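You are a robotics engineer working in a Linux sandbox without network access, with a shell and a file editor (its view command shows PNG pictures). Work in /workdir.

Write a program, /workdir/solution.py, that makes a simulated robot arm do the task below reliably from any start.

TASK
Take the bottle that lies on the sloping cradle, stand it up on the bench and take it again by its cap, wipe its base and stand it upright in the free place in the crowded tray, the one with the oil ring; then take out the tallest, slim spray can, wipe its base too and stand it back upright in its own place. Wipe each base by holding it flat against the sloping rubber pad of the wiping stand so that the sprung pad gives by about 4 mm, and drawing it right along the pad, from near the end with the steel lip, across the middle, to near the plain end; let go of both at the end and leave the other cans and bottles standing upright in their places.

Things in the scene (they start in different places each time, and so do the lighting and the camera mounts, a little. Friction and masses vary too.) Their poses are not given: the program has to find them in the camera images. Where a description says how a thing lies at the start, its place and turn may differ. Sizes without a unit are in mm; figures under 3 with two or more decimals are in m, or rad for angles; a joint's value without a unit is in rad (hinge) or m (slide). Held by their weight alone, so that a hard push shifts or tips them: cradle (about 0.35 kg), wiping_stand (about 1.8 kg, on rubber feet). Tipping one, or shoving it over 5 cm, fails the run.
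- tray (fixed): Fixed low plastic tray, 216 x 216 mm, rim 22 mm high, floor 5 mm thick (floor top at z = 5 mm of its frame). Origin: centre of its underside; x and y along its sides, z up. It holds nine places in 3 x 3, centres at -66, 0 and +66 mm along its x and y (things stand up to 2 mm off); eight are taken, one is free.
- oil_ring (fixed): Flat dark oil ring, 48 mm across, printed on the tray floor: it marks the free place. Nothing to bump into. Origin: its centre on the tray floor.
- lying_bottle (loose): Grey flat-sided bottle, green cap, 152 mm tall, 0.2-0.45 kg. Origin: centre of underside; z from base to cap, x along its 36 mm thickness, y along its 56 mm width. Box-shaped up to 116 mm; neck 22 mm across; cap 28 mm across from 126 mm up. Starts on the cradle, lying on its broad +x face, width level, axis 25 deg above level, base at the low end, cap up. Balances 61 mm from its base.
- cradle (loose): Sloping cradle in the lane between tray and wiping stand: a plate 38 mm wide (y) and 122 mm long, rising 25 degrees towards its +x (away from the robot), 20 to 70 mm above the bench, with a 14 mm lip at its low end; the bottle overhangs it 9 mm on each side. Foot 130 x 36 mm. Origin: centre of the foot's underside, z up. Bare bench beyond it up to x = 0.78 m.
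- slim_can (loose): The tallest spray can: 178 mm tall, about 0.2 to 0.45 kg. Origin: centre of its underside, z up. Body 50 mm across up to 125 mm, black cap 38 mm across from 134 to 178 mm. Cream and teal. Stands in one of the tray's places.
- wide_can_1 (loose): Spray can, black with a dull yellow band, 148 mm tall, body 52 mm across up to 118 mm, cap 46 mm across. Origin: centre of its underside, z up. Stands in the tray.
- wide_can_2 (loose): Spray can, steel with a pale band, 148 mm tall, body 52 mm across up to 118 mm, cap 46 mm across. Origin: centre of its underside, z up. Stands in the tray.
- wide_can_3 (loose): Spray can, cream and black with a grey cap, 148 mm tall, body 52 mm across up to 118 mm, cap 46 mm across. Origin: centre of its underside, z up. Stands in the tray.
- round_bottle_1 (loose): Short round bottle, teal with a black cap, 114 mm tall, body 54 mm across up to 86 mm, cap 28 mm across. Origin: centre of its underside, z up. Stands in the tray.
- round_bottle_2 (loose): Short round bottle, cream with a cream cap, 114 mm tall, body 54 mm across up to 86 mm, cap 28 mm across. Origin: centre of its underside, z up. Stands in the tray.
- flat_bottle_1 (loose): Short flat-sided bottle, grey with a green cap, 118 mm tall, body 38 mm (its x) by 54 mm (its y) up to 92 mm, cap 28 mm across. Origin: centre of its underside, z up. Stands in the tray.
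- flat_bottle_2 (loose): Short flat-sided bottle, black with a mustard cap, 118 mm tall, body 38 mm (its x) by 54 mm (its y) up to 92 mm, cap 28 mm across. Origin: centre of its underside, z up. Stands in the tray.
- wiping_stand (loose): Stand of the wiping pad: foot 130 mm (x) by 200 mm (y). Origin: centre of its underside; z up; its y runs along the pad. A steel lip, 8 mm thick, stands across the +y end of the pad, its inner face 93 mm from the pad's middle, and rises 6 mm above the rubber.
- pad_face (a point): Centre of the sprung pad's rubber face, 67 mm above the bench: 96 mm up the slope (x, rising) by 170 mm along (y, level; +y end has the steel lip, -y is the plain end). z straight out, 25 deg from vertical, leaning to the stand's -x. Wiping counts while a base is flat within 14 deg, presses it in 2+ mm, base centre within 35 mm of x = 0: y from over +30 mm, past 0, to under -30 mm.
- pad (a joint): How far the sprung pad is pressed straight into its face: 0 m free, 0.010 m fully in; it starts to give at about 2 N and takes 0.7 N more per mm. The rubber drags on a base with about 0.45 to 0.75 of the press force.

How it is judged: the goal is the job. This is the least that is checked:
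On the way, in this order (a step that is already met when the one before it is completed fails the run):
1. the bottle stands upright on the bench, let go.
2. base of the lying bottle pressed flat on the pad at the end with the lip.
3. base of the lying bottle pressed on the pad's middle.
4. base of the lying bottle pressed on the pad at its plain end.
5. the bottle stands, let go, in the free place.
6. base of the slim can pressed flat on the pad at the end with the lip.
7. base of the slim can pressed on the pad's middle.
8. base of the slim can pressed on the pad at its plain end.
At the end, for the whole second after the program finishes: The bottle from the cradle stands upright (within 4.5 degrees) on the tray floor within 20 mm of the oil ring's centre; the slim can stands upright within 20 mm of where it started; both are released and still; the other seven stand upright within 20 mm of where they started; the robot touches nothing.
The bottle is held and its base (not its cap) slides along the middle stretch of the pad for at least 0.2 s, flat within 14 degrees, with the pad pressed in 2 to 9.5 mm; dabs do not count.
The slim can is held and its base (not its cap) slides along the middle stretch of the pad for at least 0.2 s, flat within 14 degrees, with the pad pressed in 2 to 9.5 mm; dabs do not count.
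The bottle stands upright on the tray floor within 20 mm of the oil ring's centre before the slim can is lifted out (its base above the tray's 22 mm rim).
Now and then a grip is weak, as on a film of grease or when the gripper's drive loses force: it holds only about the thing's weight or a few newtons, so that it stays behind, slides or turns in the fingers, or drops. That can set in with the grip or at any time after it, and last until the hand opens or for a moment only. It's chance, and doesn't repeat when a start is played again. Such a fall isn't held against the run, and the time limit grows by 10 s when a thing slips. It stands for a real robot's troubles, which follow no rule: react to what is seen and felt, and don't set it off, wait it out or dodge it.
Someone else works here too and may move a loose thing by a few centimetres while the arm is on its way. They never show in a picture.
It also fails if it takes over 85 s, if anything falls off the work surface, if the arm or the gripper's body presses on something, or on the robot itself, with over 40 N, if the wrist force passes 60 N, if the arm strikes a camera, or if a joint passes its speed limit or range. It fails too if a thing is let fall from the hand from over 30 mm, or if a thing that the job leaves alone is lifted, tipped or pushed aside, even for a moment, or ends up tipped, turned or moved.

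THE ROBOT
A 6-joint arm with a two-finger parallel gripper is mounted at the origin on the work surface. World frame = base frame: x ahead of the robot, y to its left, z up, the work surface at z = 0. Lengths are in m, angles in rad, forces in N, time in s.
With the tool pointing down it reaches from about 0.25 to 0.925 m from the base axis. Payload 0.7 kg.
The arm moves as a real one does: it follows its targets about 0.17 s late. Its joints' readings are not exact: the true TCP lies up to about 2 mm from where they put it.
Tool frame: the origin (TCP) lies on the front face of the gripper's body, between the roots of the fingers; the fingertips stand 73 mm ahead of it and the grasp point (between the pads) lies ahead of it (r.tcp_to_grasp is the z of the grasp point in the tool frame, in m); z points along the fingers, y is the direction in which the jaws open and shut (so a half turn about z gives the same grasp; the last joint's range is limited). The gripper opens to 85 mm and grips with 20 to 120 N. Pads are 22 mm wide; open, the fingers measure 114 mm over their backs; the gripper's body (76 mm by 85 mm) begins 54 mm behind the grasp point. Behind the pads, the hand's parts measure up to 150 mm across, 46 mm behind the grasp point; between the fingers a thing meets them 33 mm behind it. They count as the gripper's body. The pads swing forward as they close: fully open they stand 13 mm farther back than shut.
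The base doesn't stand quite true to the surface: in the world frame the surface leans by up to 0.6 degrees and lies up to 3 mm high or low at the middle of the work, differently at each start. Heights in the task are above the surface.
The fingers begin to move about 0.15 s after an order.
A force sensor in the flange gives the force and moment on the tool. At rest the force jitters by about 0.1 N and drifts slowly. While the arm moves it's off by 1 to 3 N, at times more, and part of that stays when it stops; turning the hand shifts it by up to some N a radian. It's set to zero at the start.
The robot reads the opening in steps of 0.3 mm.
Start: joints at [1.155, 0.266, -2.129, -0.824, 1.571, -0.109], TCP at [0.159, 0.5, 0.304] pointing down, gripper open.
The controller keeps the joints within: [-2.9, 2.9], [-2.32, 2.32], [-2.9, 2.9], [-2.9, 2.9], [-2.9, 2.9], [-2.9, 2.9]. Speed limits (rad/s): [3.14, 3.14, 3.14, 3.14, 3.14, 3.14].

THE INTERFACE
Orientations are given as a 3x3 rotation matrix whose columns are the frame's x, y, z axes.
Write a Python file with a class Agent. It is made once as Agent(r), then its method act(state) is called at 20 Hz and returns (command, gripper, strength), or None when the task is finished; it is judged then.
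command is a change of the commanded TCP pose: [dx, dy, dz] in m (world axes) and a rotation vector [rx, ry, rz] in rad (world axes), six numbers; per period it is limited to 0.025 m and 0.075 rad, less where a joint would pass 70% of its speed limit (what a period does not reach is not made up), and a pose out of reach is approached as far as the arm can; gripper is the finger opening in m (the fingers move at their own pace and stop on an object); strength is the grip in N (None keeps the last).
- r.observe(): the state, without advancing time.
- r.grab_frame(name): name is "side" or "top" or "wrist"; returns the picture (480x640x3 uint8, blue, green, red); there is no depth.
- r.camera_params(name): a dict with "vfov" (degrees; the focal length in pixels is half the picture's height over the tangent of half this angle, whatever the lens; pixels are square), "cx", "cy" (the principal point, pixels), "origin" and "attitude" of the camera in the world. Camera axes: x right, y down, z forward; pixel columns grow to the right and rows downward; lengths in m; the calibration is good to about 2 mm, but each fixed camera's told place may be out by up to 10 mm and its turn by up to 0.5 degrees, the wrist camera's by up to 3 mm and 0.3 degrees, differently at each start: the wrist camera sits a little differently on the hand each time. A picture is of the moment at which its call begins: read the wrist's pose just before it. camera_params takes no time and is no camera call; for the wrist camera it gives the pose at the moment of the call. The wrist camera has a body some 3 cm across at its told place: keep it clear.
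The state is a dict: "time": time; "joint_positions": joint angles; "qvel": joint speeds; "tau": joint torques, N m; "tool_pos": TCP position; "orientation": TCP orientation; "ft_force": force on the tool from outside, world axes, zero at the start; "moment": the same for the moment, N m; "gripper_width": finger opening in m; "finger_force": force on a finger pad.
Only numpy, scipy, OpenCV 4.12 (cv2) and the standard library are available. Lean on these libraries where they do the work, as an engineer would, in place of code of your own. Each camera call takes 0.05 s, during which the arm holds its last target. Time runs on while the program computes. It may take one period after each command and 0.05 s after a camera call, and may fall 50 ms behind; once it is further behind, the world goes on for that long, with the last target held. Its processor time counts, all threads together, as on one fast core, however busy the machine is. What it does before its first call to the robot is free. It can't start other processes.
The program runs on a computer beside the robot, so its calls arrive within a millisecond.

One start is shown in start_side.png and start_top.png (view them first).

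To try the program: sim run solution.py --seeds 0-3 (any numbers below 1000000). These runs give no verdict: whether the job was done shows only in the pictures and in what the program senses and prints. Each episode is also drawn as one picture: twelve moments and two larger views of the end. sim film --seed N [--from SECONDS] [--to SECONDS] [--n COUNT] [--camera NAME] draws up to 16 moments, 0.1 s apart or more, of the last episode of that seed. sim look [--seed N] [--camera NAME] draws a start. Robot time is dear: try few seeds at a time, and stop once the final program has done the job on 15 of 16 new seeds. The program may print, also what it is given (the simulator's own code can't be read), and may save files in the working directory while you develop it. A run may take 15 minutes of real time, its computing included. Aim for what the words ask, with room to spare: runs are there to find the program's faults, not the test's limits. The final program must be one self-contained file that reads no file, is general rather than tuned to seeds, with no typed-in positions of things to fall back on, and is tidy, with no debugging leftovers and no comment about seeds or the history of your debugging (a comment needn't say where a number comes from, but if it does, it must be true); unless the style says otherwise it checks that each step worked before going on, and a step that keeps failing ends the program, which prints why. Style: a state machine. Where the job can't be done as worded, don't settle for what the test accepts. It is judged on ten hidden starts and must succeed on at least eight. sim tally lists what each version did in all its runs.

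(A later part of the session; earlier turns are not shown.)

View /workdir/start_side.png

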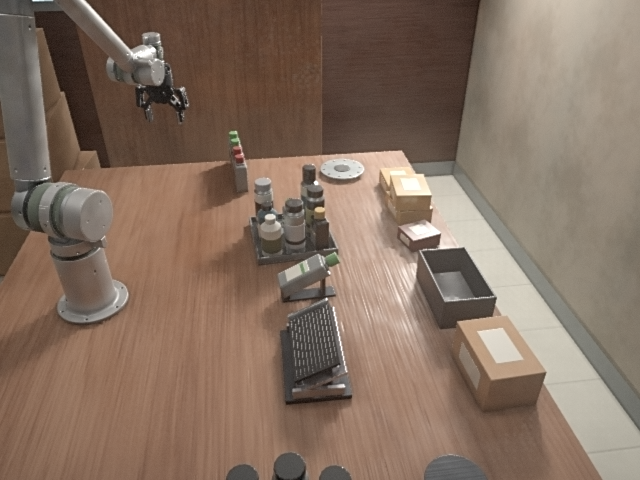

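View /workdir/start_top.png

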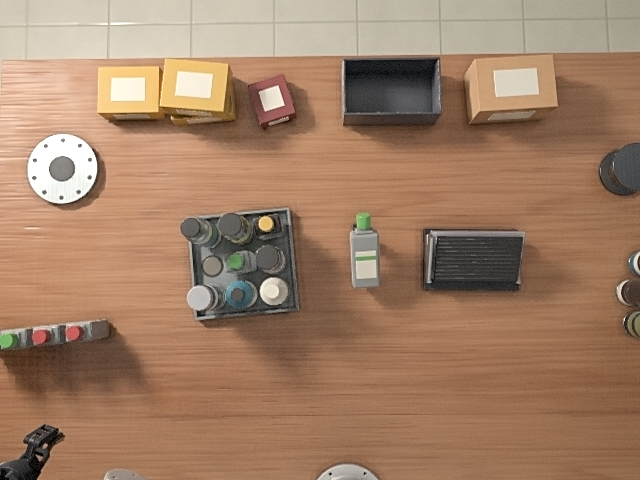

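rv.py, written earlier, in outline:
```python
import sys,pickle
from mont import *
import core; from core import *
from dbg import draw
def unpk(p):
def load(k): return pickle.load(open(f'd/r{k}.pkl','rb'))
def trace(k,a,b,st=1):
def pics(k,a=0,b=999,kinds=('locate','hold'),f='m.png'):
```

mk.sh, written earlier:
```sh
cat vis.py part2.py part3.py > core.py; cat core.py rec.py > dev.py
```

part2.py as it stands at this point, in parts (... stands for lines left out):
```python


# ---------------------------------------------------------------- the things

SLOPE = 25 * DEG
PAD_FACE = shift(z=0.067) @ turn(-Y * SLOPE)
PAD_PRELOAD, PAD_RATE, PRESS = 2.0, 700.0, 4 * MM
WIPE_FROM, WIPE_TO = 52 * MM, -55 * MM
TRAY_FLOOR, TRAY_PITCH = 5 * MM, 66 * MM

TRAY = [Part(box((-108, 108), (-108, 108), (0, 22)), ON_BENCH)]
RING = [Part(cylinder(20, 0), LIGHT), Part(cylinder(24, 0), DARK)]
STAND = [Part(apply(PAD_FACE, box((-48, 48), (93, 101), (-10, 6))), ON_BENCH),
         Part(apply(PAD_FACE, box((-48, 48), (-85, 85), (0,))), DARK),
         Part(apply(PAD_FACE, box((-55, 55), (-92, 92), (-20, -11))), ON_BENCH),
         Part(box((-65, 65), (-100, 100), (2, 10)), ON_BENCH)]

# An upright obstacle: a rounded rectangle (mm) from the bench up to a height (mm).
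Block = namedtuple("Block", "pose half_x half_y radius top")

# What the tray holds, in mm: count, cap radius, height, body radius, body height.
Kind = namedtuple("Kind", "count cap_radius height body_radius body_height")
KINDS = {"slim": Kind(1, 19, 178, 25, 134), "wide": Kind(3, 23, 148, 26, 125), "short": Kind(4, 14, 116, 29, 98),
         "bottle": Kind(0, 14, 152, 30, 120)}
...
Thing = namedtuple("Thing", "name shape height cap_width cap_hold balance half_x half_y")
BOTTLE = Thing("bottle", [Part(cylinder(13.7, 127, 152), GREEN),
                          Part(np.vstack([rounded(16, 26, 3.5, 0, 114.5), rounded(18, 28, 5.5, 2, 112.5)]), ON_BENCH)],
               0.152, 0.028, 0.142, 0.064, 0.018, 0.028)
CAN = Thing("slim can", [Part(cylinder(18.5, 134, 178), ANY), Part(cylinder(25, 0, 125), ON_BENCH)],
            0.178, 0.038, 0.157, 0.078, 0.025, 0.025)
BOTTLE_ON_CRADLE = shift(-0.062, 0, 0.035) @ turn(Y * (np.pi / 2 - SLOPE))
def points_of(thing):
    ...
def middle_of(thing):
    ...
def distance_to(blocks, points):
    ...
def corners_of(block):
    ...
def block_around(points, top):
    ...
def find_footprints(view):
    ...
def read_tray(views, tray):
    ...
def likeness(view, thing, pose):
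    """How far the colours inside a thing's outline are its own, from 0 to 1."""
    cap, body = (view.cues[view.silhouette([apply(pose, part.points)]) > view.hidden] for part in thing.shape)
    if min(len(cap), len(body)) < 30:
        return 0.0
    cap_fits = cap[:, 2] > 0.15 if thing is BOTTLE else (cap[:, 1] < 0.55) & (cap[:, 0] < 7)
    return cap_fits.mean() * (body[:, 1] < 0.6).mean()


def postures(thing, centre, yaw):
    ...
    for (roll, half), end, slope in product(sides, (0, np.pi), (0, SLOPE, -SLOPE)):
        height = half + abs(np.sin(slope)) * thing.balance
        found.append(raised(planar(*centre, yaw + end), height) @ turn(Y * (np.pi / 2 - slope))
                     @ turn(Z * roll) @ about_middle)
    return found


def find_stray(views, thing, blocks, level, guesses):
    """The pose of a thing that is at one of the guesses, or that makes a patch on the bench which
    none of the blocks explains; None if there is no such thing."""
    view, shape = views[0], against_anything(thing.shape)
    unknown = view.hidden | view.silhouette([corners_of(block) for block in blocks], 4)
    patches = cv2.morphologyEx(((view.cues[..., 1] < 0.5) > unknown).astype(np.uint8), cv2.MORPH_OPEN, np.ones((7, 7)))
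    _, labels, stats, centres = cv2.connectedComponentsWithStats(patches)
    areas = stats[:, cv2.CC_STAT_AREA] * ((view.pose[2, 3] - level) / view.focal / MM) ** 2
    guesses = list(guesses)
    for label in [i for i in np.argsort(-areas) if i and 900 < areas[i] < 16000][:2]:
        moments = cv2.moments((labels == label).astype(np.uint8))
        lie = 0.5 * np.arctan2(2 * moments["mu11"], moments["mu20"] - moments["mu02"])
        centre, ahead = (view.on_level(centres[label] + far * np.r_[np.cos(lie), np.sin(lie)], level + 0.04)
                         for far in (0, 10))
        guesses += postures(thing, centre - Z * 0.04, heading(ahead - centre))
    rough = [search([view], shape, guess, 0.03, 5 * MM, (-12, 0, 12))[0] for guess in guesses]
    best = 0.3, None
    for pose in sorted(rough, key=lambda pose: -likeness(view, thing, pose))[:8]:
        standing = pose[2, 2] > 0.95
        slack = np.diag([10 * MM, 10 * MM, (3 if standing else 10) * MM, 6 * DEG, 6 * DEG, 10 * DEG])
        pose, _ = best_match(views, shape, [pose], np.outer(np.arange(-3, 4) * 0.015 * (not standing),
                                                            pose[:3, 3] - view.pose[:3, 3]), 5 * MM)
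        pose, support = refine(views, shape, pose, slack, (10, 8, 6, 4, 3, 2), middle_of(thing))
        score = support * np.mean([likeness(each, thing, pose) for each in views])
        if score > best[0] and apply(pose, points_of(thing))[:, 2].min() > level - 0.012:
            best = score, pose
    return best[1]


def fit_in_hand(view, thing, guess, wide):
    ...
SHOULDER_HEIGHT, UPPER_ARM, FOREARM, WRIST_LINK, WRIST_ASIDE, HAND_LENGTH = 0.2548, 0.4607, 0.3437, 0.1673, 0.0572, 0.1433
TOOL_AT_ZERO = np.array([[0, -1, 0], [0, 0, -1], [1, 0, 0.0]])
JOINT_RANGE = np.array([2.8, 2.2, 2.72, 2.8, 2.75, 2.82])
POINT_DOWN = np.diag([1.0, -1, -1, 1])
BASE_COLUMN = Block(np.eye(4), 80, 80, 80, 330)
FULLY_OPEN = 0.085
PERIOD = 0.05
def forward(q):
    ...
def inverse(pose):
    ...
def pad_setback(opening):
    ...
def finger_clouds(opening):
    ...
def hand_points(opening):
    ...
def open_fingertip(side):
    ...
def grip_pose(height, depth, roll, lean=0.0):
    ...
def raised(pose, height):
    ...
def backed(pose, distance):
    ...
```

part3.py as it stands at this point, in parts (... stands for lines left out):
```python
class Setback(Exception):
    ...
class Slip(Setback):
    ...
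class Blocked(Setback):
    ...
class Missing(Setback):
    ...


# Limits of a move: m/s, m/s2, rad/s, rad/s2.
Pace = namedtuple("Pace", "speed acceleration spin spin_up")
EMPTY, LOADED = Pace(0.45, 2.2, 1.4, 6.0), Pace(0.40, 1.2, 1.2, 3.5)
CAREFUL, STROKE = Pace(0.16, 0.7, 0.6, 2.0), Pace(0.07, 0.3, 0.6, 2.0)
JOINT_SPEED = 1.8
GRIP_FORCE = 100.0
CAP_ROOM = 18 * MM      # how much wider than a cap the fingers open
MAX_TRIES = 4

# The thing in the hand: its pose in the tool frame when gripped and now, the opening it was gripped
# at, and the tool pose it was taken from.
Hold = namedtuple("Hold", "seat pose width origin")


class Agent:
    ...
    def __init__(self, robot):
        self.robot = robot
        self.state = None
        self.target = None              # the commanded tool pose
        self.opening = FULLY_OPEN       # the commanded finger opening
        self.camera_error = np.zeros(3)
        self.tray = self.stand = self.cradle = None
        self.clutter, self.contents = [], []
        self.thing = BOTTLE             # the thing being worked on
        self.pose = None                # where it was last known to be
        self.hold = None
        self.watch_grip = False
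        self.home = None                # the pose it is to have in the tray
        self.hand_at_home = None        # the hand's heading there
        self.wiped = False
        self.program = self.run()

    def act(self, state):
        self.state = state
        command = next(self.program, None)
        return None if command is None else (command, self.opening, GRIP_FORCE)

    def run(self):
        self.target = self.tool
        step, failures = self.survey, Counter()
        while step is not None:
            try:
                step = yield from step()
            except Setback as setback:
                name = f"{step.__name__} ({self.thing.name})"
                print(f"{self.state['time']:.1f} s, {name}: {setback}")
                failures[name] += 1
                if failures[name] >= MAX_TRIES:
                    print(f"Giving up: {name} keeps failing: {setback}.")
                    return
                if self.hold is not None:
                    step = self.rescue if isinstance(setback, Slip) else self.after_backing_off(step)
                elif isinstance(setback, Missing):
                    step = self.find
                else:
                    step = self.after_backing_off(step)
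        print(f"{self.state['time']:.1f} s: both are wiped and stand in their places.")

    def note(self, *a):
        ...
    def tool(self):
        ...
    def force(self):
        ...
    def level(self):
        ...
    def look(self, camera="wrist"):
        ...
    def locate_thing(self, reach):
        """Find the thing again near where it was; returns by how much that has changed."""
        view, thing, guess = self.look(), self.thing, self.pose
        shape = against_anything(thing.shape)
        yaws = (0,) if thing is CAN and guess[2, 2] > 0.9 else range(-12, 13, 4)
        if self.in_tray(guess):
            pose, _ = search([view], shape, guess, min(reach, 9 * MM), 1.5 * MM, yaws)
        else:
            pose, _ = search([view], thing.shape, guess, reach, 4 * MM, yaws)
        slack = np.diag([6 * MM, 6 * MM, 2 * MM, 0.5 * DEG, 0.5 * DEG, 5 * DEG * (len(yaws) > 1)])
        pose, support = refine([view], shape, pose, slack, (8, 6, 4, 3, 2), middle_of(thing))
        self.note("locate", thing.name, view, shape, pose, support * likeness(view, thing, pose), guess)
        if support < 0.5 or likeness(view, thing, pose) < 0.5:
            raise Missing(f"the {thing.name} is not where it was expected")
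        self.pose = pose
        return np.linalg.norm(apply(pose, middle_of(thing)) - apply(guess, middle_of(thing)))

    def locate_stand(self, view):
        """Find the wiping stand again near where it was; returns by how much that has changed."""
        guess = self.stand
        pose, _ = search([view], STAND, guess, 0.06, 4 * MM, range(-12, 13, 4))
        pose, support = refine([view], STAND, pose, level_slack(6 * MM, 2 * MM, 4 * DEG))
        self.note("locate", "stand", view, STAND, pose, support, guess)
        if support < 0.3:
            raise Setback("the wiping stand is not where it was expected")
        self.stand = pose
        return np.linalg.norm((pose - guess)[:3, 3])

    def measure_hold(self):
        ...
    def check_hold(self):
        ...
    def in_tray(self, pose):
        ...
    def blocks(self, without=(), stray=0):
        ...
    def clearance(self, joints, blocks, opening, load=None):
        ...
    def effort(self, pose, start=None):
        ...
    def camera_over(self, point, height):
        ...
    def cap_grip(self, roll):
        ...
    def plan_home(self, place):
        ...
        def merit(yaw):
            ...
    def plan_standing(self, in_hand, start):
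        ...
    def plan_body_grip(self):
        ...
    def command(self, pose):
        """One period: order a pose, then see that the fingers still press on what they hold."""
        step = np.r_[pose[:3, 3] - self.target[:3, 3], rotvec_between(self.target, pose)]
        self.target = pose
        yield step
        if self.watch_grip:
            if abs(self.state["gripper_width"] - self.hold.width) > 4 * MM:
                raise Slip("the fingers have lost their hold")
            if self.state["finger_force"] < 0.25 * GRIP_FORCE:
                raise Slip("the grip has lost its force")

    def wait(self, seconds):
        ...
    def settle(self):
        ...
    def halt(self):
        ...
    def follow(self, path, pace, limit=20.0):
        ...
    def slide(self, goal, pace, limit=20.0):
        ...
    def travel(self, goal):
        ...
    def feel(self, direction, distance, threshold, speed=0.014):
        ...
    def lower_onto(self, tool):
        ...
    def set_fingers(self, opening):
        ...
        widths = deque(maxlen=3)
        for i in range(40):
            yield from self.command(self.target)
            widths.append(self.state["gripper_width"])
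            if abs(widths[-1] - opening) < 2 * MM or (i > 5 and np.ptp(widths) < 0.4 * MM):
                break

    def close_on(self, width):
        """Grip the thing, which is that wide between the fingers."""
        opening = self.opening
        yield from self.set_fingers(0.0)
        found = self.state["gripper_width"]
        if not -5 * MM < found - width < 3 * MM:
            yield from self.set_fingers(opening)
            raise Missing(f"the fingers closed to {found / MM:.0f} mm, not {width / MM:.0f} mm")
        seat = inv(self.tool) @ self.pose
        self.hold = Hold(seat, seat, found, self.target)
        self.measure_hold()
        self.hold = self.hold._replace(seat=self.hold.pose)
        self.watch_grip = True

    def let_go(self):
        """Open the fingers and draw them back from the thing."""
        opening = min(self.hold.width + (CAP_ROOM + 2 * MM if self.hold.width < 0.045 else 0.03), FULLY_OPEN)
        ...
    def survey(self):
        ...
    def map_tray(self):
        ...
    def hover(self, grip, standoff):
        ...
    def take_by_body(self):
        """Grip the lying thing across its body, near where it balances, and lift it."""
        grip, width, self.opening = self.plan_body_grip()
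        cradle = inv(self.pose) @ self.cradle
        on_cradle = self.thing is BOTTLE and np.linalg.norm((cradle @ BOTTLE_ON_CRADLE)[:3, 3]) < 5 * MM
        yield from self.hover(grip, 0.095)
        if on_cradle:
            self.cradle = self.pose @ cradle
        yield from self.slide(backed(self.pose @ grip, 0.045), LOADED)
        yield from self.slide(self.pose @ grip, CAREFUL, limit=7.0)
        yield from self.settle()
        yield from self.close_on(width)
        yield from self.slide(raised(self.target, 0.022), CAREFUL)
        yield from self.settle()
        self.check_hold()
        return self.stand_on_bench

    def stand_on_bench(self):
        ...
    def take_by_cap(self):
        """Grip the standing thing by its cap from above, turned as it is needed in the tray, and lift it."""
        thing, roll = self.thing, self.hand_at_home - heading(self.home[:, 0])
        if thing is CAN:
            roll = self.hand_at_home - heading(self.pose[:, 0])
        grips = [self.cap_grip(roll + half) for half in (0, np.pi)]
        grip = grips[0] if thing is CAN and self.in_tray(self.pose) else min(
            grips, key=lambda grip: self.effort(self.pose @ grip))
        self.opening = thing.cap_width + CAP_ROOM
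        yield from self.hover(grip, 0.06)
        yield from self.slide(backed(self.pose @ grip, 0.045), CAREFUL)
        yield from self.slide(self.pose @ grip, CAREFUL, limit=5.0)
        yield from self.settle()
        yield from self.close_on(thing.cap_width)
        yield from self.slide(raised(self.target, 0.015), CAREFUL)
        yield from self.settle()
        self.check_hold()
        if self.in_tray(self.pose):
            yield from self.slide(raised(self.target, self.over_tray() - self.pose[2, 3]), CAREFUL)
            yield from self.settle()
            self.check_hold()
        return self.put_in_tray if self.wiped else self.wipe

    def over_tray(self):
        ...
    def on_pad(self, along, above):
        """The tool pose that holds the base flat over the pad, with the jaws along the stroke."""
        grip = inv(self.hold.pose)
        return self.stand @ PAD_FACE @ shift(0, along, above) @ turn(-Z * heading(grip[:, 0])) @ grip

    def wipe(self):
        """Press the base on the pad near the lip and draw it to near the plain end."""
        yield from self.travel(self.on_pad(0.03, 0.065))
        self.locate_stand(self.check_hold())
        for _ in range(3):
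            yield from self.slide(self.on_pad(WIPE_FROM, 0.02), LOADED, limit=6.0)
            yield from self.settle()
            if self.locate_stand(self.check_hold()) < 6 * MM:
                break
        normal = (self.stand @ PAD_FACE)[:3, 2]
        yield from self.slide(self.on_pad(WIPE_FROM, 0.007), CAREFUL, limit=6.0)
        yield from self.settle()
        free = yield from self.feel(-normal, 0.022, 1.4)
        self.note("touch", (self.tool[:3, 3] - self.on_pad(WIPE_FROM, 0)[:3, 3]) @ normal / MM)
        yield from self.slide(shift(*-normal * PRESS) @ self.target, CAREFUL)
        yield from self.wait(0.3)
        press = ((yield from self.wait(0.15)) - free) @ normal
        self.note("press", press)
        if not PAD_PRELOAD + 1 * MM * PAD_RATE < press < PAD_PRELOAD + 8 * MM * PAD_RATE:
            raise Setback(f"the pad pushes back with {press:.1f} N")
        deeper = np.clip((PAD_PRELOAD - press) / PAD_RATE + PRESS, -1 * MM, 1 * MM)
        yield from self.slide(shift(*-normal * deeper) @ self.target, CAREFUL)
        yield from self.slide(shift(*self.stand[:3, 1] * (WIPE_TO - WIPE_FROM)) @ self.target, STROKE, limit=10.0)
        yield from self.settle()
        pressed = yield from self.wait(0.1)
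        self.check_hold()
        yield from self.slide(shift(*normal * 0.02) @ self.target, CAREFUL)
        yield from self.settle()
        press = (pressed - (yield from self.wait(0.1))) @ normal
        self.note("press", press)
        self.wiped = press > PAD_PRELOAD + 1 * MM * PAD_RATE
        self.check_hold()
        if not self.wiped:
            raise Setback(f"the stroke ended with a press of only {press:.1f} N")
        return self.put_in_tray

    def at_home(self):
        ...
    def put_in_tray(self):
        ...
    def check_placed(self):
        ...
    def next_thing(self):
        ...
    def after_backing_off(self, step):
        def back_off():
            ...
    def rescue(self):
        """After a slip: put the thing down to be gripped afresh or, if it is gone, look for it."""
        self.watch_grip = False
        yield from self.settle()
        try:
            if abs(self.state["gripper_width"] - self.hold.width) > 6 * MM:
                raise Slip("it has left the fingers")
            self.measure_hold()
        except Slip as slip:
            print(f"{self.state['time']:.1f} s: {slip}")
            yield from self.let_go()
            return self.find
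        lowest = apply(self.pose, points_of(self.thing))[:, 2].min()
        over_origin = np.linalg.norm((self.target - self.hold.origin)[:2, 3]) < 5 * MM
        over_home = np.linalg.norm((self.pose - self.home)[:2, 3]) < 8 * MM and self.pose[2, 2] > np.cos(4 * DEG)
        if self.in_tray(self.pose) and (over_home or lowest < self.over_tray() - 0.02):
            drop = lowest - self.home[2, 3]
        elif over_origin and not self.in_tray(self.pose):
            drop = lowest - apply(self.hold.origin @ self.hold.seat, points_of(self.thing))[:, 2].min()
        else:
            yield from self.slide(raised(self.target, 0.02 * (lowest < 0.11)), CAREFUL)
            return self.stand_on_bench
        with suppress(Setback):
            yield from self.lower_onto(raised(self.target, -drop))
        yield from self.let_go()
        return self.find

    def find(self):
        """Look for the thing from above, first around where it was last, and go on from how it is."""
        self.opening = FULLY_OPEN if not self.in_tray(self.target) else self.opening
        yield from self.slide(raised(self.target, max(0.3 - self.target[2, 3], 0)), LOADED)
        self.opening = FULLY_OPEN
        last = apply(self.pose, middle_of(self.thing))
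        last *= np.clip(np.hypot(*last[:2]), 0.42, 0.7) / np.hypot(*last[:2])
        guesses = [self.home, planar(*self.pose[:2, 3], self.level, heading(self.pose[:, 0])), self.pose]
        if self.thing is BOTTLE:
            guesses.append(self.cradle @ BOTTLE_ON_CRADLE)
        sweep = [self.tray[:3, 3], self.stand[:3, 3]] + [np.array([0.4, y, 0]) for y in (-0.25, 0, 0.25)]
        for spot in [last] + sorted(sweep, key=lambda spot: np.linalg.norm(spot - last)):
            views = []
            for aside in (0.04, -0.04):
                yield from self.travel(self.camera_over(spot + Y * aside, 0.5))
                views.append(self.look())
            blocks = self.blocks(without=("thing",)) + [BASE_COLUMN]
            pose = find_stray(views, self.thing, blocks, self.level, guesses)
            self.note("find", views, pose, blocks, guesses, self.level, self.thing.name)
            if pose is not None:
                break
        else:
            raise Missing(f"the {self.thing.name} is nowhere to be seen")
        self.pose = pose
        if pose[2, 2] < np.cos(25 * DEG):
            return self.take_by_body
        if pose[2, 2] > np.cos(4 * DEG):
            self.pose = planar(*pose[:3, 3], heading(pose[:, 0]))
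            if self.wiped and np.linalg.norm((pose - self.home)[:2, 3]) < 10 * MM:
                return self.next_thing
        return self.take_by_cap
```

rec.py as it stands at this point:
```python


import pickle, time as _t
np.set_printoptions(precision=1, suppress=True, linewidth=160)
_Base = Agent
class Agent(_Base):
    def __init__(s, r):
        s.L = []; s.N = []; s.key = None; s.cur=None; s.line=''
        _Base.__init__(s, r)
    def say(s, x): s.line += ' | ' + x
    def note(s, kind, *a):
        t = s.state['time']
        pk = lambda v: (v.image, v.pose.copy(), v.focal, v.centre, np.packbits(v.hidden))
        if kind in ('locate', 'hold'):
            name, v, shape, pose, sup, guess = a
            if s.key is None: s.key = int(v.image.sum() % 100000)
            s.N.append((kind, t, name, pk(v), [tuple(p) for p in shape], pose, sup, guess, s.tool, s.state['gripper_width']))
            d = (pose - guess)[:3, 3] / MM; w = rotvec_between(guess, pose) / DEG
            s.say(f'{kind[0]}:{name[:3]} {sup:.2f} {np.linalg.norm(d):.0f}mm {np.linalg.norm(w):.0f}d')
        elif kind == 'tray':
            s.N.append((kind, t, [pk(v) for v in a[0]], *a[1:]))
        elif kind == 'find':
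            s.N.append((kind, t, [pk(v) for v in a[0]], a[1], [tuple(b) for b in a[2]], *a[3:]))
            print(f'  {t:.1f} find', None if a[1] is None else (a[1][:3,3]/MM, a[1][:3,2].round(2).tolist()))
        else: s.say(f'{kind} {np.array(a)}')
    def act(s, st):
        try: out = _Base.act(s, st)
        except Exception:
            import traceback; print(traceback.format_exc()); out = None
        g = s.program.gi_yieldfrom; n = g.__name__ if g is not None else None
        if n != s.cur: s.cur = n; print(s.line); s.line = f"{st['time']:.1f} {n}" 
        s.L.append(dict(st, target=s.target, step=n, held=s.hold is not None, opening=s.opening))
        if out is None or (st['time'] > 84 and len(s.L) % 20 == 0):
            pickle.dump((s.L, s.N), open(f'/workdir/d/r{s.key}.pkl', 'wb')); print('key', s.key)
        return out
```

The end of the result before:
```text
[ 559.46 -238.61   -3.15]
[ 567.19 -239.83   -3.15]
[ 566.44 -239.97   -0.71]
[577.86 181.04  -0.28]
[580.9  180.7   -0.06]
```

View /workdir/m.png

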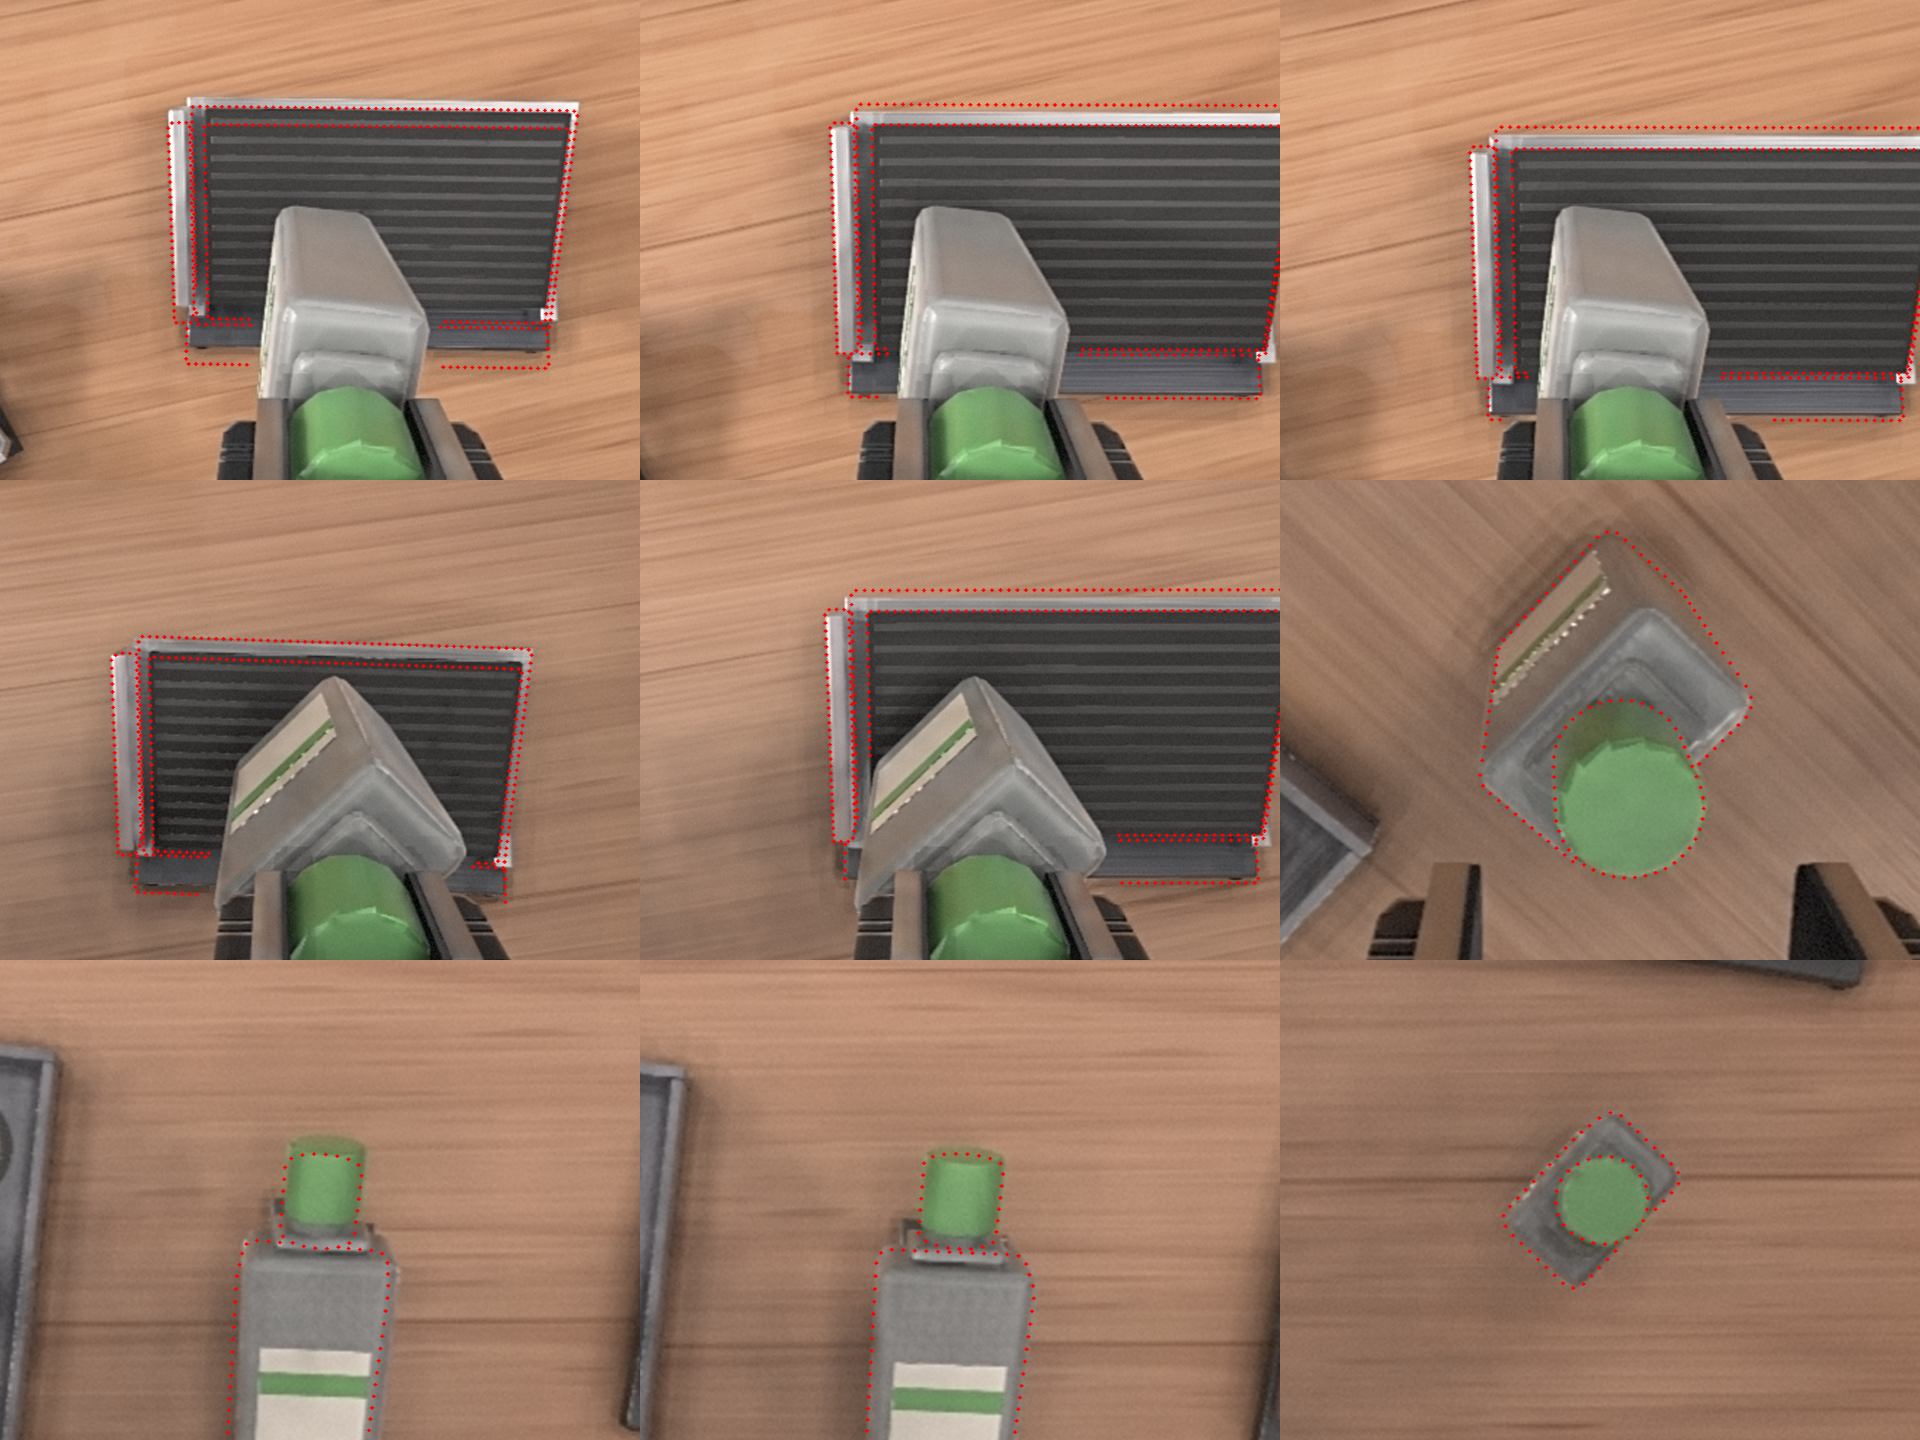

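```bash
cd /workdir; cat > t9.py <<'E'
from rv import *
import glob
data=[]
for f in glob.glob('d/r*.pkl'):
    S=[n for n in pickle.load(open(f,'rb'))[1] if n[0]=='locate' and 'stand' in n[2]]
    for n in S: data.append((unpk(n[3]),S[-1][5]))
def shape(px,pz,fx,fz,rx):
    return [Part(apply(PAD_FACE, box((-46, 46), (93, 101), (-10, 6))), ON_BENCH),
         Part(apply(PAD_FACE, box((-rx, rx), (-85, 85), (0,))), DARK),
         Part(apply(PAD_FACE, box((-52, px), (-92, 92), (pz-8, pz))), ON_BENCH),
         Part(box((-fx, fx), (-100, 100), (2, fz)), ON_BENCH)]
def ev(p):
    o=[refine([v],shape(*p),T,level_slack(.004,.004,.03),(4,3,2)) for v,T in data]
    return round(float(np.mean([x[1] for x in o])),3),round(float(np.mean([(x[0]-d[1])[2,3] for x,d in zip(o,data)])*1000),1)
R=sorted([(ev(p),p) for p in product((51,53,55),(-11,-14),(65,),(6,10),(48,))],reverse=True);print(*R[:8],sep='\n')
E
python3 t9.py
```

```text
((0.746, -0.2), (53, -11, 65, 6, 48))
((0.741, -0.3), (53, -11, 65, 10, 48))
((0.729, 0.2), (51, -11, 65, 10, 48))
((0.728, 0.3), (51, -11, 65, 6, 48))
((0.727, -0.2), (53, -14, 65, 6, 48))
((0.726, -0.3), (53, -14, 65, 10, 48))
((0.724, 0.3), (51, -14, 65, 6, 48))
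((0.717, 0.2), (51, -14, 65, 10, 48))
```

```bash
cd /workdir; cat > ed.py <<'E'
def edit(f,*pairs):
    s=open(f).read()
    for a,b in pairs:
        assert s.count(a)==1,(s.count(a),a)
        s=s.replace(a,b)
    open(f,'w').write(s)
E
python3 - <<'E'
from ed import edit
edit('part2.py',
("box((-48, 48), (93, 101)","box((-46, 46), (93, 101)"),
("box((-55, 55), (-92, 92), (-20, -11))","box((-52, 52.5), (-92, 92), (-19, -11))"),
("(-100, 100), (2, 10))","(-100, 100), (2, 8))"),
("""PAD_PRELOAD, PAD_RATE, PRESS = 2.0, 700.0, 4 * MM
WIPE_FROM, WIPE_TO = 52 * MM, -55 * MM
""","""PRESS = 4 * MM
TOUCH_DEPTH = 0.6 * MM          # how far the pad has given by the time it is felt
PRESS_FORCES = 2.2, 9.0         # what the pad may push back with when pressed so
WIPE_FROM, WIPE_TO = 50 * MM, -55 * MM
WIPE_LINE = -9 * MM             # downhill of the middle: a support lies close under the pad's upper part
"""),
("return cap_fits.mean() * (body[:, 1] < 0.6).mean()","return cap_fits.mean() * min(1.0, (body[:, 1] < 0.6).mean() / 0.6)"),
("""    rough = [search([view], shape, guess, 0.03, 5 * MM, (-12, 0, 12))[0] for guess in guesses]
    best = 0.3, None
    for pose in sorted(rough, key=lambda pose: -likeness(view, thing, pose))[:8]:
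        standing = pose[2, 2] > 0.95
        slack = np.diag([10 * MM, 10 * MM, (3 if standing else 10) * MM, 6 * DEG, 6 * DEG, 10 * DEG])
        pose, _ = best_match(views, shape, [pose], np.outer(np.arange(-3, 4) * 0.015 * (not standing),
                                                            pose[:3, 3] - view.pose[:3, 3]), 5 * MM)
        pose, support = refine(views, shape, pose, slack, (10, 8, 6, 4, 3, 2), middle_of(thing))
        score = support * np.mean([likeness(each, thing, pose) for each in views])
        if score > best[0] and apply(pose, points_of(thing))[:, 2].min() > level - 0.012:
            best = score, pose
    return best[1]
""","""    rough = [search([view], shape, guess, 0.03, 5 * MM, (-12, 0, 12)) for guess in guesses]
    best = 0.25, None
    for pose, _ in sorted(rough, key=lambda fit: -fit[1] * likeness(view, thing, fit[0]))[:5]:
        if pose[2, 2] < 0.9:
            pose = fit_lying(views, thing, pose)
        slack = np.diag([5 * MM, 5 * MM, 4 * MM, 4 * DEG, 4 * DEG, 8 * DEG])
        pose, _ = refine(views, shape, pose, slack, (6, 4, 3, 2, 2), middle_of(thing))
        score = search(views, shape, pose, 0, MM)[1] * np.mean([likeness(each, thing, pose) for each in views])
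        if score > best[0] and apply(pose, points_of(thing))[:, 2].min() > level - 0.01:
            best = score, pose
    return best[1]
"""),
("def find_stray(",'''def fit_lying(views, thing, pose):
    """Add height and slope, from all the views, to a lying pose that fits the first."""
    shape = against_anything(thing.shape)
    for step, depths, slopes in ((3 * MM, range(-2, 6), range(-12, 13, 6)), (1.5 * MM, range(-2, 3), (-3, 0, 3))):
        middle, across = apply(pose, middle_of(thing)), np.cross(Z, pose[:3, 2])
        ray = views[0].pose[:3, 3] - middle
        offsets = np.array([X * x + Y * y + 2.5 * depth * ray / ray[2]
                            for x, y, depth in product(range(-2, 3), range(-2, 3), depths)]) * step
        poses = [nudge(pose, np.r_[0, 0, 0, across * slope * DEG + Z * yaw * step / 0.05], middle)
                 for slope in slopes for yaw in (-1, 0, 1)]
        pose, _ = best_match(views, shape, poses, offsets, step)
    return pose


def find_stray('''))
edit('part3.py',
("GRIP_FORCE = 100.0\n","BODY_FORCE, CAP_FORCE = 55.0, 90.0\n"),
("self.opening, GRIP_FORCE)","self.opening, self.strength)"),
("        self.camera_error = np.zeros(3)\n","        self.strength = BODY_FORCE\n        self.camera_error = np.zeros(3)\n"),
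("""            if self.state["finger_force"] < 0.25 * GRIP_FORCE:
""","""            crossing_tray = self.in_tray(self.tool @ self.hold.pose) and np.hypot(*step[:2]) > MM
            if self.state["finger_force"] < 0.55 * self.strength and not crossing_tray:
"""),
('''"""One period: order a pose, then see that the fingers still press on what they hold."""''',
 '''"""One period: order a pose, then see that the fingers still press on what they hold. A weak
        grip is no reason to stop half way across the tray, the worst place for a drop."""'''),
("""    def close_on(self, width):
        \"\"\"Grip the thing, which is that wide between the fingers.\"\"\"
        opening = self.opening
""","""    def pick_up(self, width, strength, lift):
        \"\"\"Grip the thing, which is that wide between the fingers, lift it a little and see that it came.\"\"\"
        opening, self.strength = self.opening, strength
"""),
("""        self.watch_grip = True
""","""        self.watch_grip = True
        yield from self.slide(raised(self.target, lift), CAREFUL, limit=45.0)
        yield from self.settle()
        self.check_hold()
"""),
("""        yield from self.close_on(width)
        yield from self.slide(raised(self.target, 0.022), CAREFUL)
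        yield from self.settle()
        self.check_hold()
""","""        yield from self.pick_up(width, BODY_FORCE, 0.018)
"""),
("""        yield from self.close_on(thing.cap_width)
        yield from self.slide(raised(self.target, 0.015), CAREFUL)
        yield from self.settle()
        self.check_hold()
""","""        yield from self.pick_up(thing.cap_width, CAP_FORCE, 0.012)
"""),
("""                if self.hold is not None:
                    step = self.rescue if isinstance(setback, Slip) else self.after_backing_off(step)
                elif""","""                if self.hold is not None and (isinstance(setback, Slip) or step not in (self.wipe, self.put_in_tray)):
                    step = self.rescue
                elif"""),
("""        pose, _ = search([view], STAND, guess, 0.06, 4 * MM, range(-12, 13, 4))
""","""        pose, _ = search([view], STAND, guess, 0.06, 4 * MM, range(-12, 13, 4))
        pose, _ = search([view], STAND, pose, 12 * MM, 1.5 * MM, np.arange(-3, 4, 1.5))
"""),
("shift(0, along, above)","shift(WIPE_LINE, along, above)"),
("self.on_pad(WIPE_FROM, 0.007)","self.on_pad(WIPE_FROM, 0.006)"),
("shift(*-normal * PRESS) @","shift(*-normal * (PRESS - TOUCH_DEPTH)) @"),
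("""        if not PAD_PRELOAD + 1 * MM * PAD_RATE < press < PAD_PRELOAD + 8 * MM * PAD_RATE:
            raise Setback(f"the pad pushes back with {press:.1f} N")
        deeper = np.clip((PAD_PRELOAD - press) / PAD_RATE + PRESS, -1 * MM, 1 * MM)
        yield from self.slide(shift(*-normal * deeper) @ self.target, CAREFUL)
""","""        if not PRESS_FORCES[0] < press < PRESS_FORCES[1]:
            raise Setback(f"the pad pushes back with {press:.1f} N")
"""),
("self.wiped = press > PAD_PRELOAD + 1 * MM * PAD_RATE","self.wiped = PRESS_FORCES[0] < press < PRESS_FORCES[1]"),
("with a press of only {press","with a press of {press"),
("""        with suppress(Setback):
            yield from self.lower_onto(raised(self.target, -drop))
        yield from self.let_go()
        return self.find
""","""        with suppress(Setback):
            yield from self.lower_onto(raised(self.target, -drop))
        taken_from = self.hold.origin @ self.hold.seat
        yield from self.let_go()
        if self.wiped and over_home:
            return self.check_placed
        if not over_origin:
            return self.find
        self.pose = taken_from
        return self.take()
"""),
("""        self.pose = pose
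        if pose[2, 2] < np.cos(25 * DEG):
            return self.take_by_body
        if pose[2, 2] > np.cos(4 * DEG):
            self.pose = planar(*pose[:3, 3], heading(pose[:, 0]))
            if self.wiped and np.linalg.norm((pose - self.home)[:2, 3]) < 10 * MM:
                return self.next_thing
        return self.take_by_cap
""","""        self.pose = pose
        if self.wiped and pose[2, 2] > np.cos(4 * DEG) and np.linalg.norm((pose - self.home)[:2, 3]) < 10 * MM:
            return self.next_thing
        return self.take()

    def take(self):
        \"\"\"The state that takes the thing up from how it stands or lies.\"\"\"
        if self.pose[2, 2] > np.cos(4 * DEG):
            middle = apply(self.pose, middle_of(self.thing))
            self.pose = planar(*middle - middle_of(self.thing), heading(self.pose[:, 0]))
        return self.take_by_cap if self.pose[2, 2] > np.cos(25 * DEG) else self.take_by_body
"""),
("""            for aside in (0.04, -0.04):
                yield from self.travel(self.camera_over(spot + Y * aside, 0.5))""","""            for aside in (0.06, -0.06):
                yield from self.travel(self.camera_over(spot + Y * aside, 0.5))"""),
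("MAX_TRIES = 4","MAX_TRIES = 5"),
)
edit('rec.py',
("        s.L.append(","""        if INJECT and out is not None:
            if s.inj is None:
                import os; c = 0
                while True:
                    try: os.close(os.open(f'/workdir/d/lock{c}', os.O_CREAT | os.O_EXCL)); break
                    except FileExistsError: c += 1
                s.inj = INJECT[c % len(INJECT)]; print('INJECT', s.inj)
            stepn, th, delay, dur, gap = s.inj
            if s.t0 is None and n == stepn and s.thing.name == th: s.t0 = st['time'] + delay
            if s.t0 is not None and s.t0 <= st['time'] < s.t0 + dur and s.hold is not None:
                out = (out[0], s.hold.width + gap, 20 if gap < 0 else out[2])
        s.L.append("""),
("s.cur=None;","s.cur=None; s.inj=None; s.t0=None;"),("_Base = Agent","INJECT = []\n_Base = Agent"))
E
sh mk.sh; cat > t10.py <<'E'
from rv import *
import time
I=[]
for k in sys.argv[1:]:
  for n in load(k)[1]:
    if n[0]=='find':
        V=[unpk(p) for p in n[2]];th=BOTTLE if n[7]=='bottle' else CAN;t=time.time()
        p=find_stray(V,th,[Block(*b) for b in n[4]],n[6],n[5]);print(k,round(n[1],1),None if p is None else (p[:3,3]*1000,p[:3,2],p[2,:2]),round(time.time()-t,2))
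        I+=[draw(v,[(th.shape,p)],w=330,out=(480,360)) if p is not None else cv2.resize(v.image,(480,360)) for v in V]
mont(I,'m.png',4)
E
python3 t10.py 40917
cat > inj.sh <<'E'
rm -f d/lock*; sed "s/^INJECT = \[\]/INJECT = $1/" dev.py > inj.py; sim run inj.py --seeds $2 2>&1 | grep -v '^ *$'
E
sh inj.sh "[('stand_on_bench','bottle',1.3,.4,.012),('wipe','bottle',5.5,.4,.012),('wipe','slim can',5.5,.4,.012),('put_in_tray','slim can',1.0,.4,.012)]" 5-8
```

```text
40917 13.3 (array([419.47, -33.55,  32.8 ]), array([ 0.9 , -0.03,  0.44]), array([-0.9 , -0.01])) 0.24
40917 17.1 (array([419.57, -33.73,  34.91]), array([ 0.9 , -0.03,  0.43]), array([-0.9 , -0.02])) 0.24
40917 35.4 (array([ 326.08, -250.79,   -2.  ]), array([0.02, 0.  , 1.  ]), array([-0.01,  0.01])) 0.2
40917 42.5 (array([ 324.26, -248.25,   -2.28]), array([0.02, 0.  , 1.  ]), array([-0.01,  0.01])) 0.18
seed 5: ran (64.01 s, 1.61 s of it while the program computed)
  peaks (forces smoothed over 0.04 s; joint_speed as a share of its limit): {'wrist_N': 19.53, 'joint_speed': 0.43}
  printed:
    INJECT ('stand_on_bench', 'bottle', 1.3, 0.4, 0.012)
    0.0 survey | l:fin 0.61 2mm 0d
    0.1 map_tray | l:tra 0.71 8mm 0d | plan [-52.5  14.2  -3.6]
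    3.4 take_by_body | l:bot 0.66 6mm 0d | h:bot 0.63 3mm 1d | h:bot 0.65 1mm 0d
    9.0 s, stand_on_bench (bottle): the fingers have lost their hold
    7.4 stand_on_bench
    9.4 s: it is no longer seen in the fingers
    9.0 rescue | h:bot 0.00 2mm 1d
      13.4 find (array([415. , 118.3,  12.2]), [0.99, -0.16, 0.04])
    10.7 find
    13.4 take_by_body | l:bot 0.71 4mm 0d | h:bot 0.61 2mm 2d | h:bot 0.60 1mm 1d
    17.6 stand_on_bench | h:bot 0.53 0mm 0d | touch [5.]
    23.2 take_by_cap | l:bot 0.57 4mm 3d | h:bot 0.76 2mm 2d | h:bot 0.71 0mm 0d
    27.8 wipe | h:bot 0.86 2mm 1d | l:sta 0.69 7mm 1d | h:bot 0.85 3mm 1d | l:sta 0.65 1mm 0d | touch [-0.2] | press [2.9] | h:bot 0.84 3mm 1d | press [2.7] | h:bot 0.88 3mm 1d
    36.0 put_in_tray | h:bot 0.78 3mm 1d | touch [0.6]
    41.7 check_placed | l:bot 0.70 1mm 1d
    42.0 next_thing | plan [45.  14.4 -3.6]
    42.1 take_by_cap | l:sli 0.76 1mm 0d | h:sli 0.85 2mm 1d | h:sli 0.83 0mm 0d | h:sli 0.82 0mm 0d
    47.8 wipe | h:sli 0.86 2mm 0d | l:sta 0.71 1mm 0d | h:sli 0.85 2mm 1d | l:sta 0.63 1mm 0d | touch [-0.2] | press [3.7] | h:sli 0.83 3mm 1d | press [3.5] | h:sli 0.87 4mm 1d
    56.3 put_in_tray | h:sli 0.87 3mm 1d | touch [0.8]
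    62.3 check_placed | l:sli 0.78 1mm 0d
    62.7 s: both are wiped and stand in their places.
    62.6 next_thing
    key 50864
seed 6: stopped at 85.00 s: out of time (85.0 s, 2.27 s of it while the program computed)
  peaks (forces smoothed over 0.04 s; joint_speed as a share of its limit): {'wrist_N': 17.82, 'joint_speed': 0.51}
  printed:
    INJECT ('wipe', 'slim can', 5.5, 0.4, 0.012)
    0.0 survey | l:fin 0.46 3mm 0d
    0.1 map_tray | l:tra 0.74 9mm 2d | plan [ 0. 16. 88.]
    2.6 take_by_body | l:bot 0.63 4mm 2d | h:bot 0.56 1mm 0d | h:bot 0.52 0mm 1d
    6.4 stand_on_bench | h:bot 0.60 2mm 0d | touch [-1.3]
    12.0 take_by_cap | l:bot 0.71 2mm 1d | h:bot 0.84 2mm 1d | h:bot 0.84 0mm 0d
    16.8 wipe | h:bot 0.85 1mm 1d | l:sta 0.75 10mm 1d | h:bot 0.83 1mm 1d | l:sta 0.72 0mm 0d | touch [-2.3] | press [3.6] | h:bot 0.83 2mm 1d | press [4.4] | h:bot 0.84 1mm 1d
    25.9 put_in_tray | h:bot 0.78 1mm 0d | touch [1.1]
    32.1 check_placed | l:bot 0.56 1mm 1d
    32.5 next_thing | plan [ 0. 16. -2.]
    32.5 take_by_cap | l:sli 0.79 1mm 0d | h:sli 0.89 1mm 0d | h:sli 0.86 1mm 0d | h:sli 0.86 1mm 0d
    43.4 s, wipe (slim can): the fingers have lost their hold
    37.7 wipe | h:sli 0.85 2mm 1d | l:sta 0.79 0mm 0d | h:sli 0.84 1mm 0d | l:sta 0.74 0mm 0d | touch [-4.5] | press [3.1]
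    43.7 s: it has left the fingers
    43.4 rescue
      46.2 find (array([ 496.7, -243. ,   28.5]), [-1.0, -0.06, 0.02])
    44.4 find
    46.2 take_by_body | l:sli 0.67 4mm 1d | h:sli 0.80 5mm 1d | h:sli 0.76 3mm 1d
    57.1 s, stand_on_bench (slim can): it could not be put down upright
    51.8 stand_on_bench | h:sli 0.90 32mm 24d | touch [1.3]
      61.6 find (array([ 305.3, -293.7,   32.5]), [-0.73, -0.68, -0.0])
    57.1 find
    61.6 take_by_body | l:sli 0.56 5mm 0d | h:sli 0.73 5mm 0d | h:sli 0.75 1mm 0d
    66.8 stand_on_bench | h:sli 0.83 9mm 7d | h:sli 0.80 9mm 7d | touch [4.9]
    72.8 take_by_cap | l:sli 0.66 4mm 0d | h:sli 0.86 3mm 1d | h:sli 0.89 1mm 0d
    key 18229
seed 7: ran (43.86 s, 8.21 s of it while the program computed)
  peaks (forces smoothed over 0.04 s; joint_speed as a share of its limit): {'wrist_N': 6.5, 'joint_speed': 0.53}
  printed:
    INJECT ('wipe', 'bottle', 5.5, 0.4, 0.012)
    0.0 survey | l:fin 0.46 2mm 0d
    0.1 map_tray | l:tra 0.71 4mm 0d | plan [37.5 10.6 85.5]
    3.7 take_by_body | l:bot 0.74 11mm 1d | l:bot 0.76 1mm 0d | h:bot 0.58 3mm 1d | h:bot 0.59 0mm 0d
    8.2 stand_on_bench | h:bot 0.68 2mm 1d | touch [-1.4]
    14.5 take_by_cap | l:bot 0.59 4mm 1d | h:bot 0.69 2mm 1d | h:bot 0.66 1mm 0d
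    24.7 s, wipe (bottle): the fingers have lost their hold
    19.0 wipe | h:bot 0.84 3mm 1d | l:sta 0.76 5mm 1d | h:bot 0.82 3mm 1d | l:sta 0.70 1mm 0d
    24.8 s: it has left the fingers
    24.7 rescue
      27.6 find (array([481. , 155.9,  18.9]), [-0.96, -0.29, 0.01])
    27.6 s, take_by_body (bottle): the bottle lies where it cannot be gripped
      30.8 find (array([480.6, 156.5,  18. ]), [-0.96, -0.29, 0.03])
    30.8 s, take_by_body (bottle): the bottle lies where it cannot be gripped
      34.3 find (array([480.6, 156.4,  16.9]), [-0.96, -0.29, 0.04])
    34.3 s, take_by_body (bottle): the bottle lies where it cannot be gripped
      37.7 find (array([480.7, 156.4,  17.7]), [-0.96, -0.29, 0.03])
    37.7 s, take_by_body (bottle): the bottle lies where it cannot be gripped
      40.9 find (array([480.8, 156.5,  17.5]), [-0.96, -0.29, 0.03])
    40.9 s, take_by_body (bottle): the bottle lies where it cannot be gripped
    Giving up: take_by_body (bottle) keeps failing: the bottle lies where it cannot be gripped.
    25.6 find
    key 7483
seed 8: ran (72.33 s, 1.18 s of it while the program computed)
  peaks (forces smoothed over 0.04 s; joint_speed as a share of its limit): {'wrist_N': 7.5, 'joint_speed': 0.48}; upsets: ['wiping_stand was moved 16 mm at 8.2 s']
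  printed:
    INJECT ('put_in_tray', 'slim can', 1.0, 0.4, 0.012)
    0.0 survey | l:fin 0.54 2mm 0d
    0.1 map_tray | l:tra 0.71 5mm 1d | plan [ 0.  16.  94.9]
    2.7 take_by_body | l:bot 0.60 4mm 1d | h:bot 0.58 3mm 2d | h:bot 0.57 0mm 0d
    6.5 stand_on_bench | h:bot 0.54 2mm 2d | touch [-1.1]
    12.1 take_by_cap | l:bot 0.59 3mm 0d | h:bot 0.65 2mm 0d | h:bot 0.69 1mm 0d
    16.8 wipe | h:bot 0.85 2mm 1d | l:sta 0.72 20mm 0d | h:bot 0.85 2mm 1d | l:sta 0.76 1mm 0d | touch [-2.3] | press [3.6] | h:bot 0.78 3mm 1d | press [3.6] | h:bot 0.75 3mm 1d
    26.1 put_in_tray | h:bot 0.79 1mm 1d | touch [-1.]
    32.5 check_placed | l:bot 0.58 1mm 0d
    32.8 next_thing | plan [-52.5  14.2   4.9]
    32.9 take_by_cap | l:sli 0.80 2mm 0d | h:sli 0.90 2mm 1d | h:sli 0.93 0mm 0d | h:sli 0.86 1mm 1d
    38.5 wipe | h:sli 0.84 0mm 0d | l:sta 0.77 1mm 0d | h:sli 0.83 1mm 0d | l:sta 0.77 1mm 0d | touch [-5.8] | press [3.4] | h:sli 0.82 1mm 0d | press [4.] | h:sli 0.79 1mm 0d
    48.4 s, put_in_tray (slim can): the fingers have lost their hold
    47.2 put_in_tray
    48.9 s: it is no longer seen in the fingers
    48.4 rescue | h:sli 0.09 3mm 1d
      52.5 find (array([ 626.8, -194.1,    1. ]), [-0.02, -0.01, 1.0])
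    49.9 find
    53.9 s, take_by_cap (slim can): the slim can is not where it was expected
    52.5 take_by_cap | l:sli 0.38 31mm 0d
      56.5 find (array([ 638.8, -200.4,    0.9]), [-0.03, 0.0, 1.0])
    53.9 find
    58.5 s, take_by_cap (slim can): the slim can is not where it was expected
    56.5 take_by_cap | l:sli 0.48 29mm 0d | l:sli 0.42 15mm 0d
      61.1 find (array([ 638.1, -204.4,    1.3]), [-0.0, 0.01, 1.0])
    58.5 find
    62.5 s, take_by_cap (slim can): the slim can is not where it was expected
    61.1 take_by_cap | l:sli 0.30 16mm 0d
      65.0 find (array([ 629.9, -199.6,    1.2]), [0.01, 0.0, 1.0])
    62.5 find
    66.4 s, take_by_cap (slim can): the slim can is not where it was expected
    65.0 take_by_cap | l:sli 0.44 29mm 0d
      69.0 find (array([ 637.9, -220.9,    2. ]), [-0.02, 0.02, 1.0])
    66.4 find
    70.9 s, take_by_cap (slim can): the slim can is not where it was expected
    Giving up: take_by_cap (slim can) keeps failing: the slim can is not where it was expected.
    69.0 take_by_cap | l:sli 0.38 17mm 0d | l:sli 0.34 8mm 0d
    key 5831
seed 5 drawn, picture: /workdir/pics/film_20_5.png
seed 6 drawn, picture: /workdir/pics/film_20_6.png
seed 7 drawn, picture: /workdir/pics/film_20_7.png
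seed 8 drawn, picture: /workdir/pics/film_20_8.png
4 run
```

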